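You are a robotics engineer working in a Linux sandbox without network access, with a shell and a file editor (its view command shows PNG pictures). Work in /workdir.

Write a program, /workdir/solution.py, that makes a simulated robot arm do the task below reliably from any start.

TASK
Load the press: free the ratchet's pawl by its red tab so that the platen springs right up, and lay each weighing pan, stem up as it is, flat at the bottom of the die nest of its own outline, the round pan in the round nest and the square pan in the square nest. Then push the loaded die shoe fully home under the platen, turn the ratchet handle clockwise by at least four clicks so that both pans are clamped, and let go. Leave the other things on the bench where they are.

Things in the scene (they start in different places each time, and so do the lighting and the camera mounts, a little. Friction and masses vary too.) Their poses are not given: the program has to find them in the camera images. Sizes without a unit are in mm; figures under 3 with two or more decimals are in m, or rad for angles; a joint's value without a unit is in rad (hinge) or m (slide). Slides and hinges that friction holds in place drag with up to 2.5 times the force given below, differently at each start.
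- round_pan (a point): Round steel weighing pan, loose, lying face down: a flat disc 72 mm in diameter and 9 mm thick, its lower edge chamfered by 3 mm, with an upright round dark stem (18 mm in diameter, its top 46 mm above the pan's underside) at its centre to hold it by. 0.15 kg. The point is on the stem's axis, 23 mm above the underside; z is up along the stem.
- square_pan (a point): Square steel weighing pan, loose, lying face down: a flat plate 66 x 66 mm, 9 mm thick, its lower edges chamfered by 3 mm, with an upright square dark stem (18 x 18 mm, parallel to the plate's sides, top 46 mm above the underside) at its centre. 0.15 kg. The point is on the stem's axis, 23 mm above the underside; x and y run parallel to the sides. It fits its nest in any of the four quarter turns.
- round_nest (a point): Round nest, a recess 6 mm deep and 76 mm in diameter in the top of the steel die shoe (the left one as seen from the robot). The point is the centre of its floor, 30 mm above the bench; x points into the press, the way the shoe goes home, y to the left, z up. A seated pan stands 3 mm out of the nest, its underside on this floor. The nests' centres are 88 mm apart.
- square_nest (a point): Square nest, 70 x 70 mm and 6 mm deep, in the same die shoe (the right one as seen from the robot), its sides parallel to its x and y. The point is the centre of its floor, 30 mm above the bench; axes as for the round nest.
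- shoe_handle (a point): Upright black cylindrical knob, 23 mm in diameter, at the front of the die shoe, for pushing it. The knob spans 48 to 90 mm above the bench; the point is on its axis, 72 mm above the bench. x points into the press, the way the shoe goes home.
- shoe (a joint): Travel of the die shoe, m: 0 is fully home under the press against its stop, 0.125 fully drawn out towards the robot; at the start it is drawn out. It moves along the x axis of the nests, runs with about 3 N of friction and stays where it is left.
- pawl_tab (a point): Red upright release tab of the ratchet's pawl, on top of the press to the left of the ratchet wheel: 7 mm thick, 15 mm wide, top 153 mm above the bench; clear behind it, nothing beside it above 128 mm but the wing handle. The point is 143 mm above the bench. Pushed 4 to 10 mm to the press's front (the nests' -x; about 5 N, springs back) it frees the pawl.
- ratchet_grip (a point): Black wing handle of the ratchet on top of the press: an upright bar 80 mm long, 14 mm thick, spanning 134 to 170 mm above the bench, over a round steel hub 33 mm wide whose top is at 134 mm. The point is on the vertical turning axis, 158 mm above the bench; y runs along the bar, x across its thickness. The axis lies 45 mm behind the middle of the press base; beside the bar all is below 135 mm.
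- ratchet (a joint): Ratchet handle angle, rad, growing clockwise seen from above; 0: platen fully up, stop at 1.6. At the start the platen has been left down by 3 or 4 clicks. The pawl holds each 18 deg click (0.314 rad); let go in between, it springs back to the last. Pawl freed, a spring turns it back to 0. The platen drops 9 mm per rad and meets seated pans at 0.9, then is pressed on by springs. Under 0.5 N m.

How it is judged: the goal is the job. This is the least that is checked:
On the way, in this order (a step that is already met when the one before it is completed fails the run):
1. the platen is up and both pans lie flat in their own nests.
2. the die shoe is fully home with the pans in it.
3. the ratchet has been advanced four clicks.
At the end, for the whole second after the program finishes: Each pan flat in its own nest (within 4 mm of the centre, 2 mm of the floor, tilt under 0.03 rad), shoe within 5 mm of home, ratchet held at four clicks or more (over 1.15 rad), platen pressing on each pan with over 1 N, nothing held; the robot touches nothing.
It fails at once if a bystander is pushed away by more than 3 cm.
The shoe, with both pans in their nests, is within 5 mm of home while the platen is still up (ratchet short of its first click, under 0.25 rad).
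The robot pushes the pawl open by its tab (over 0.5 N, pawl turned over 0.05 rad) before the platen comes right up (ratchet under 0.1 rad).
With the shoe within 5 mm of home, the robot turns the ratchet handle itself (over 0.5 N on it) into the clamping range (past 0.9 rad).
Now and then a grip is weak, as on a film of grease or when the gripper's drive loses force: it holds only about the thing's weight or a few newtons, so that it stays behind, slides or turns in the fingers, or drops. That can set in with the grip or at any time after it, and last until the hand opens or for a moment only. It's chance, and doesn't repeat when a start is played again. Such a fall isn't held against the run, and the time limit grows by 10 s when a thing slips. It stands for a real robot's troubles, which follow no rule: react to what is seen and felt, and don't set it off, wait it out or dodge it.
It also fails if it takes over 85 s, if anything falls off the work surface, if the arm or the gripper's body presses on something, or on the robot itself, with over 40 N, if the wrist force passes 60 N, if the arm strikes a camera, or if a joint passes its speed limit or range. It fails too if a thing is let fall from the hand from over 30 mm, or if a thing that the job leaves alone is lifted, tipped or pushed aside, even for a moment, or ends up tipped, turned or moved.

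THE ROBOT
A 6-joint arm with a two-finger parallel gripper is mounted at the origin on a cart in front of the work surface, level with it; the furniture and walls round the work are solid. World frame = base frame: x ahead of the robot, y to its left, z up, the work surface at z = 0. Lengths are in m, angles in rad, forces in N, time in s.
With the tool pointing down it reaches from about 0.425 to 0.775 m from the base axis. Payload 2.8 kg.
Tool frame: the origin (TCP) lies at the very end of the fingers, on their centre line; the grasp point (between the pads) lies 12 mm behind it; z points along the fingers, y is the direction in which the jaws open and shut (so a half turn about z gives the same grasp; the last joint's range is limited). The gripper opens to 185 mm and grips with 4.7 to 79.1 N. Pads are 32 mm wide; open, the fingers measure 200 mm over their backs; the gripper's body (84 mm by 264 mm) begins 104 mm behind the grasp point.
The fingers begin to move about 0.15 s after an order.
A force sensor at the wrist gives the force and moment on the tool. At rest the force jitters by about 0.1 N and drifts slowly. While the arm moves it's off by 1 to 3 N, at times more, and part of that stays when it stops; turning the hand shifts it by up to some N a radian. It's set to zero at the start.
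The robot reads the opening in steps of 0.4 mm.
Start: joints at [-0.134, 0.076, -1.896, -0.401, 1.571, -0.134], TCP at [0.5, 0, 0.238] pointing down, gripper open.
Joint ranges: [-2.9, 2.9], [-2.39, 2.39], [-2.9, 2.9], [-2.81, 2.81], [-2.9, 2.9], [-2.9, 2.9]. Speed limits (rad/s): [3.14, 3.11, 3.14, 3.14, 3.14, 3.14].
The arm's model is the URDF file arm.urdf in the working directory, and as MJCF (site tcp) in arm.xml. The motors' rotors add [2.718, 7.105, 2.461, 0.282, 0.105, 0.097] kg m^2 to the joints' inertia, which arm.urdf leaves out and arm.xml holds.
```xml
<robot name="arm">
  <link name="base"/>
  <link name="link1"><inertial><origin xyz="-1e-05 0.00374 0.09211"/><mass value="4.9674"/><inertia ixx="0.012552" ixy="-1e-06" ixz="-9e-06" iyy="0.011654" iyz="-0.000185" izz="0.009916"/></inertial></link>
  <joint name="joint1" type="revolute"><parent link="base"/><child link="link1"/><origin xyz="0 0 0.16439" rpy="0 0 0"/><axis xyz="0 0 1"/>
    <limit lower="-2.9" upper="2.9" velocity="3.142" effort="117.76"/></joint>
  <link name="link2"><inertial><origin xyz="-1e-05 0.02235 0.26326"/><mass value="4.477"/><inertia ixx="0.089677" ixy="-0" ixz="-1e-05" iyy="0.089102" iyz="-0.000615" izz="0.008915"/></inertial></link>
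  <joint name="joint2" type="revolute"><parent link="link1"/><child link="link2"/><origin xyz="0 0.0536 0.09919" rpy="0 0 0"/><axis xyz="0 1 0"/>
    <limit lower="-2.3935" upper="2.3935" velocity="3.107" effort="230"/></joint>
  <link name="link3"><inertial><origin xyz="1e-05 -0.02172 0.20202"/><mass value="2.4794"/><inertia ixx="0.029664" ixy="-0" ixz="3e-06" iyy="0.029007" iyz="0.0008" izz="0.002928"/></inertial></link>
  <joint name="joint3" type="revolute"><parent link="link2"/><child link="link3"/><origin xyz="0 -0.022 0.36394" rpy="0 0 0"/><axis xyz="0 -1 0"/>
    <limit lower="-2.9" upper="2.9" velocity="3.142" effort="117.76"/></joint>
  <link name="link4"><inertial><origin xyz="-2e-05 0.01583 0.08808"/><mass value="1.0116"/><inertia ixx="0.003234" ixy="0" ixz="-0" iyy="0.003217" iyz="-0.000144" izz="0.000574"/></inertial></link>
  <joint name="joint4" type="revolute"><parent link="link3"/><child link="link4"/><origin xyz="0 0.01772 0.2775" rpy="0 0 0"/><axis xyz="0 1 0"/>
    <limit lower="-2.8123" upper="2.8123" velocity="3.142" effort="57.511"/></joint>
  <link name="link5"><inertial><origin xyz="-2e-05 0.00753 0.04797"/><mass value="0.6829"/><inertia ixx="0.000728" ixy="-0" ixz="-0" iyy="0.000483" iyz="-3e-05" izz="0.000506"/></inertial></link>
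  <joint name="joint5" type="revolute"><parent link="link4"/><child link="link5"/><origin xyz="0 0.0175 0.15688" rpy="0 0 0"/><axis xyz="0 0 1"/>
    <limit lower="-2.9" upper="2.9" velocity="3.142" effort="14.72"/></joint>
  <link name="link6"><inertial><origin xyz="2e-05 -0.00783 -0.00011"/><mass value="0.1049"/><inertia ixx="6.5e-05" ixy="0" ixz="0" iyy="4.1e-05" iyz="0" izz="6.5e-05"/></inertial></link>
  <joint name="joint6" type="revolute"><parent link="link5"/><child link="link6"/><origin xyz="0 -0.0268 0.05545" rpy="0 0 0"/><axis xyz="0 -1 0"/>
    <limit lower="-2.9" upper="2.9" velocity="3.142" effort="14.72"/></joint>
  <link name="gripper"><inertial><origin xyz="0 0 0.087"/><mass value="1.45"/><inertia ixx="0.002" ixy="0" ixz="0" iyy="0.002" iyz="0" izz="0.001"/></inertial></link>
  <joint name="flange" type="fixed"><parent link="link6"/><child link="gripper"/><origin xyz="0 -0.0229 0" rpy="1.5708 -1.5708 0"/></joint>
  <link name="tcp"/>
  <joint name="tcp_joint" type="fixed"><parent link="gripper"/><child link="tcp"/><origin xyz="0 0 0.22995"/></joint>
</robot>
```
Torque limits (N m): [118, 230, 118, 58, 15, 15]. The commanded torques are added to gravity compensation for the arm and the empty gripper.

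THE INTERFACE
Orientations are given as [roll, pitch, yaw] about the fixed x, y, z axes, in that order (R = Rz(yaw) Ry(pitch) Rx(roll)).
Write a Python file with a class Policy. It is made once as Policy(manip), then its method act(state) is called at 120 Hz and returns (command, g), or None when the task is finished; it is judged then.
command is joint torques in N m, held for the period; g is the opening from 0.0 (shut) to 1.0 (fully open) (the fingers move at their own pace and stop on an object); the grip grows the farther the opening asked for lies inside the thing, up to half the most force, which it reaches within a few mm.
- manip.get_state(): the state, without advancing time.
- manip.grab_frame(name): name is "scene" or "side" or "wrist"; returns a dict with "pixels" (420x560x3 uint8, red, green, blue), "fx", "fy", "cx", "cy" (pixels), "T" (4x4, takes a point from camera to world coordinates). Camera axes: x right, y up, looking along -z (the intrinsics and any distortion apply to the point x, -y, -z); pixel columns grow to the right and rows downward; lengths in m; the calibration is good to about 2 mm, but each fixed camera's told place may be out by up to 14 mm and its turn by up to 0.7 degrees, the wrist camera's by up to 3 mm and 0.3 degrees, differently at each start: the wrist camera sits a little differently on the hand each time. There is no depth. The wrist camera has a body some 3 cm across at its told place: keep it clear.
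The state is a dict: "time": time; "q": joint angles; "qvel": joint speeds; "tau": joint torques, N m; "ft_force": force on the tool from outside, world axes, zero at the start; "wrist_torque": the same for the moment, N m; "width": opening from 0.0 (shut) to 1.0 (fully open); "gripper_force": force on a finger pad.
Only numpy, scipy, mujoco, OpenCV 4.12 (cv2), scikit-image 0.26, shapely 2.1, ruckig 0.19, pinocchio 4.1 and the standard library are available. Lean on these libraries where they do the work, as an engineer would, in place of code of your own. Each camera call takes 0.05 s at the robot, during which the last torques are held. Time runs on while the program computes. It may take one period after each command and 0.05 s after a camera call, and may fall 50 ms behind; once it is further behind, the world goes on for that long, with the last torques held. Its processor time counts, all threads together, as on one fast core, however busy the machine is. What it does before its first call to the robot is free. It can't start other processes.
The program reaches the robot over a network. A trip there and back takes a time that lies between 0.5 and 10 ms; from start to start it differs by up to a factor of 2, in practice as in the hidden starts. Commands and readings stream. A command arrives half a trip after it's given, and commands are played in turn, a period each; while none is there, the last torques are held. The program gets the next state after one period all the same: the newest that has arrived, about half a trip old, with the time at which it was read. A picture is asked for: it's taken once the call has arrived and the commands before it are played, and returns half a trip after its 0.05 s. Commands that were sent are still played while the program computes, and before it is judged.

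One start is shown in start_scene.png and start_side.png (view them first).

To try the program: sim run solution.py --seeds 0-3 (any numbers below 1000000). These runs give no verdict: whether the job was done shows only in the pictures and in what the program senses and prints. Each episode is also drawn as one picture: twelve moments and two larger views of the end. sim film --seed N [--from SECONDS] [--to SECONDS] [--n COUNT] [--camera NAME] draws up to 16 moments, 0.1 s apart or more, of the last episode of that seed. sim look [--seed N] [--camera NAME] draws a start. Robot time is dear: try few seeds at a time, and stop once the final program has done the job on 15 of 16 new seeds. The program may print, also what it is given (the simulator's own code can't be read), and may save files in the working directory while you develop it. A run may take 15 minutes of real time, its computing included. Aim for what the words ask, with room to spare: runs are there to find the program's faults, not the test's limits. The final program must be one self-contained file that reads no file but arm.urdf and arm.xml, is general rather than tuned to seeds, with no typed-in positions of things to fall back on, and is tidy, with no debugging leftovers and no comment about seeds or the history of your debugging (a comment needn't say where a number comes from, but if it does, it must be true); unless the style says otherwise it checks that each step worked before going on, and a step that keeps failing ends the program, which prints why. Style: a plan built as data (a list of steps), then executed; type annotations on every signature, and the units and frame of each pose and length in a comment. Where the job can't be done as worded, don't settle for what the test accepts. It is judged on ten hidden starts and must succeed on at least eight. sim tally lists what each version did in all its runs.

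View /workdir/start_scene.png

View /workdir/start_side.png

```bash
cd /workdir; ls -la; cat arm.xml; sim --help; sim run --help; sim look --help; sim film --help; nproc; python -V
```

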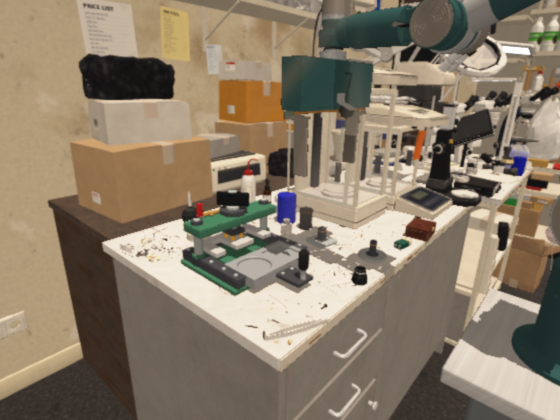

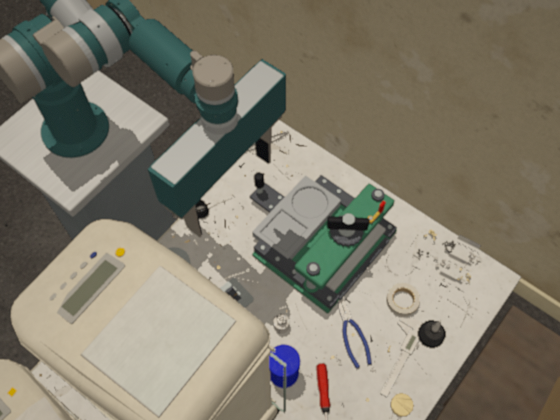

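```text
total 612
drwxr-xr-x  3 agent agent   4096 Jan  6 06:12 .
drwxr-xr-x 23 root  root    4096 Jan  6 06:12 ..
-rw-r--r--  1 agent agent   3038 Jan  1  1970 arm.urdf
-rw-r--r--  1 agent agent   2077 Jan  1  1970 arm.xml
drwxr-xr-x  2 agent agent   4096 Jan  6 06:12 pics
-rw-r--r--  1 agent agent 300173 Jan  1  1970 start_scene.png
-rw-r--r--  1 agent agent 301638 Jan  1  1970 start_side.png
<mujoco model="arm">
  <compiler angle="radian" eulerseq="XYZ"/>
  <worldbody>
    <body name="link1" pos="0 0 0.16439" euler="0 0 0">
      <joint name="joint1" axis="0 0 1" range="-2.9 2.9" armature="2.72"/>
      <inertial pos="-1e-05 0.00374 0.09211" mass="4.9674" fullinertia="0.012552 0.011654 0.009916 -1e-06 -9e-06 -0.000185"/>
      <body name="link2" pos="0 0.0536 0.09919" euler="0 0 0">
        <joint name="joint2" axis="0 1 0" range="-2.3935 2.3935" armature="7.1"/>
        <inertial pos="-1e-05 0.02235 0.26326" mass="4.477" fullinertia="0.089677 0.089102 0.008915 -0 -1e-05 -0.000615"/>
        <body name="link3" pos="0 -0.022 0.36394" euler="0 0 0">
          <joint name="joint3" axis="0 -1 0" range="-2.9 2.9" armature="2.46"/>
          <inertial pos="1e-05 -0.02172 0.20202" mass="2.4794" fullinertia="0.029664 0.029007 0.002928 -0 3e-06 0.0008"/>
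          <body name="link4" pos="0 0.01772 0.2775" euler="0 0 0">
            <joint name="joint4" axis="0 1 0" range="-2.8123 2.8123" armature="0.282"/>
            <inertial pos="-2e-05 0.01583 0.08808" mass="1.0116" fullinertia="0.003234 0.003217 0.000574 0 -0 -0.000144"/>
            <body name="link5" pos="0 0.0175 0.15688" euler="0 0 0">
              <joint name="joint5" axis="0 0 1" range="-2.9 2.9" armature="0.105"/>
              <inertial pos="-2e-05 0.00753 0.04797" mass="0.6829" fullinertia="0.000728 0.000483 0.000506 -0 -0 -3e-05"/>
              <body name="link6" pos="0 -0.0268 0.05545" euler="0 0 0">
                <joint name="joint6" axis="0 -1 0" range="-2.9 2.9" armature="0.0966"/>
                <inertial pos="2e-05 -0.00783 -0.00011" mass="0.1049" fullinertia="6.5e-05 4.1e-05 6.5e-05 0 0 0"/>
                <body name="gripper" pos="0 -0.0229 0" euler="1.5708 -1.5708 0">
                  <inertial pos="0 0 0.087" mass="1.45" diaginertia="0.002 0.002 0.001"/>
                  <site name="tcp" pos="0 0 0.22995"/>
                </body>
              </body>
            </body>
          </body>
        </body>
      </body>
    </body>
  </worldbody>
</mujoco>usage: sim [-h] {run,look,film,tally} ...

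positional arguments:
  {run,look,film,tally}

options:
  -h, --help            show this help message and exit
usage: sim run [-h] [--seeds SEEDS] [--film] program

positional arguments:
  program

options:
  -h, --help     show this help message and exit
  --seeds SEEDS
  --film
usage: sim look [-h] [--seed SEED] [--camera CAMERA]

options:
  -h, --help       show this help message and exit
  --seed SEED
  --camera CAMERA
usage: sim film [-h] [--seed SEED] [--from START] [--to STOP] [--n N]
                [--camera CAMERA]

options:
  -h, --help       show this help message and exit
  --seed SEED
  --from START
  --to STOP
  --n N
  --camera CAMERA
4
Python 3.13.15
```

```bash
cd /workdir; for s in 0 1 2 3 4 5; do for c in scene side wrist; do sim look --seed $s --camera $c; done; done; ls pics; sim tally
```

```text
picture: /workdir/pics/look_1.png
picture: /workdir/pics/look_2.png
picture: /workdir/pics/look_3.png
picture: /workdir/pics/look_4.png
picture: /workdir/pics/look_5.png
picture: /workdir/pics/look_6.png
picture: /workdir/pics/look_7.png
picture: /workdir/pics/look_8.png
picture: /workdir/pics/look_9.png
picture: /workdir/pics/look_10.png
picture: /workdir/pics/look_11.png
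picture: /workdir/pics/look_12.png
picture: /workdir/pics/look_13.png
picture: /workdir/pics/look_14.png
picture: /workdir/pics/look_15.png
picture: /workdir/pics/look_16.png
picture: /workdir/pics/look_17.png
picture: /workdir/pics/look_18.png
look_1.png
look_10.png
look_11.png
look_12.png
look_13.png
look_14.png
look_15.png
look_16.png
look_17.png
look_18.png
look_2.png
look_3.png
look_4.png
look_5.png
look_6.png
look_7.png
look_8.png
look_9.png
no runs yet
```

```bash
cd /workdir; mkdir -p dev; python -c "
import cv2,numpy as np
I=[cv2.imread(f'pics/look_{i}.png') for i in range(1,19)]
print(I[0].shape)
cv2.imwrite('dev/a.png',np.vstack([np.hstack(I[i:i+3]) for i in (0,3,6)]))
cv2.imwrite('dev/b.png',np.vstack([np.hstack(I[i:i+3]) for i in (9,12,15)]))
"
```

View /workdir/dev/a.png

View /workdir/dev/b.png

```text
(420, 560, 3)
```

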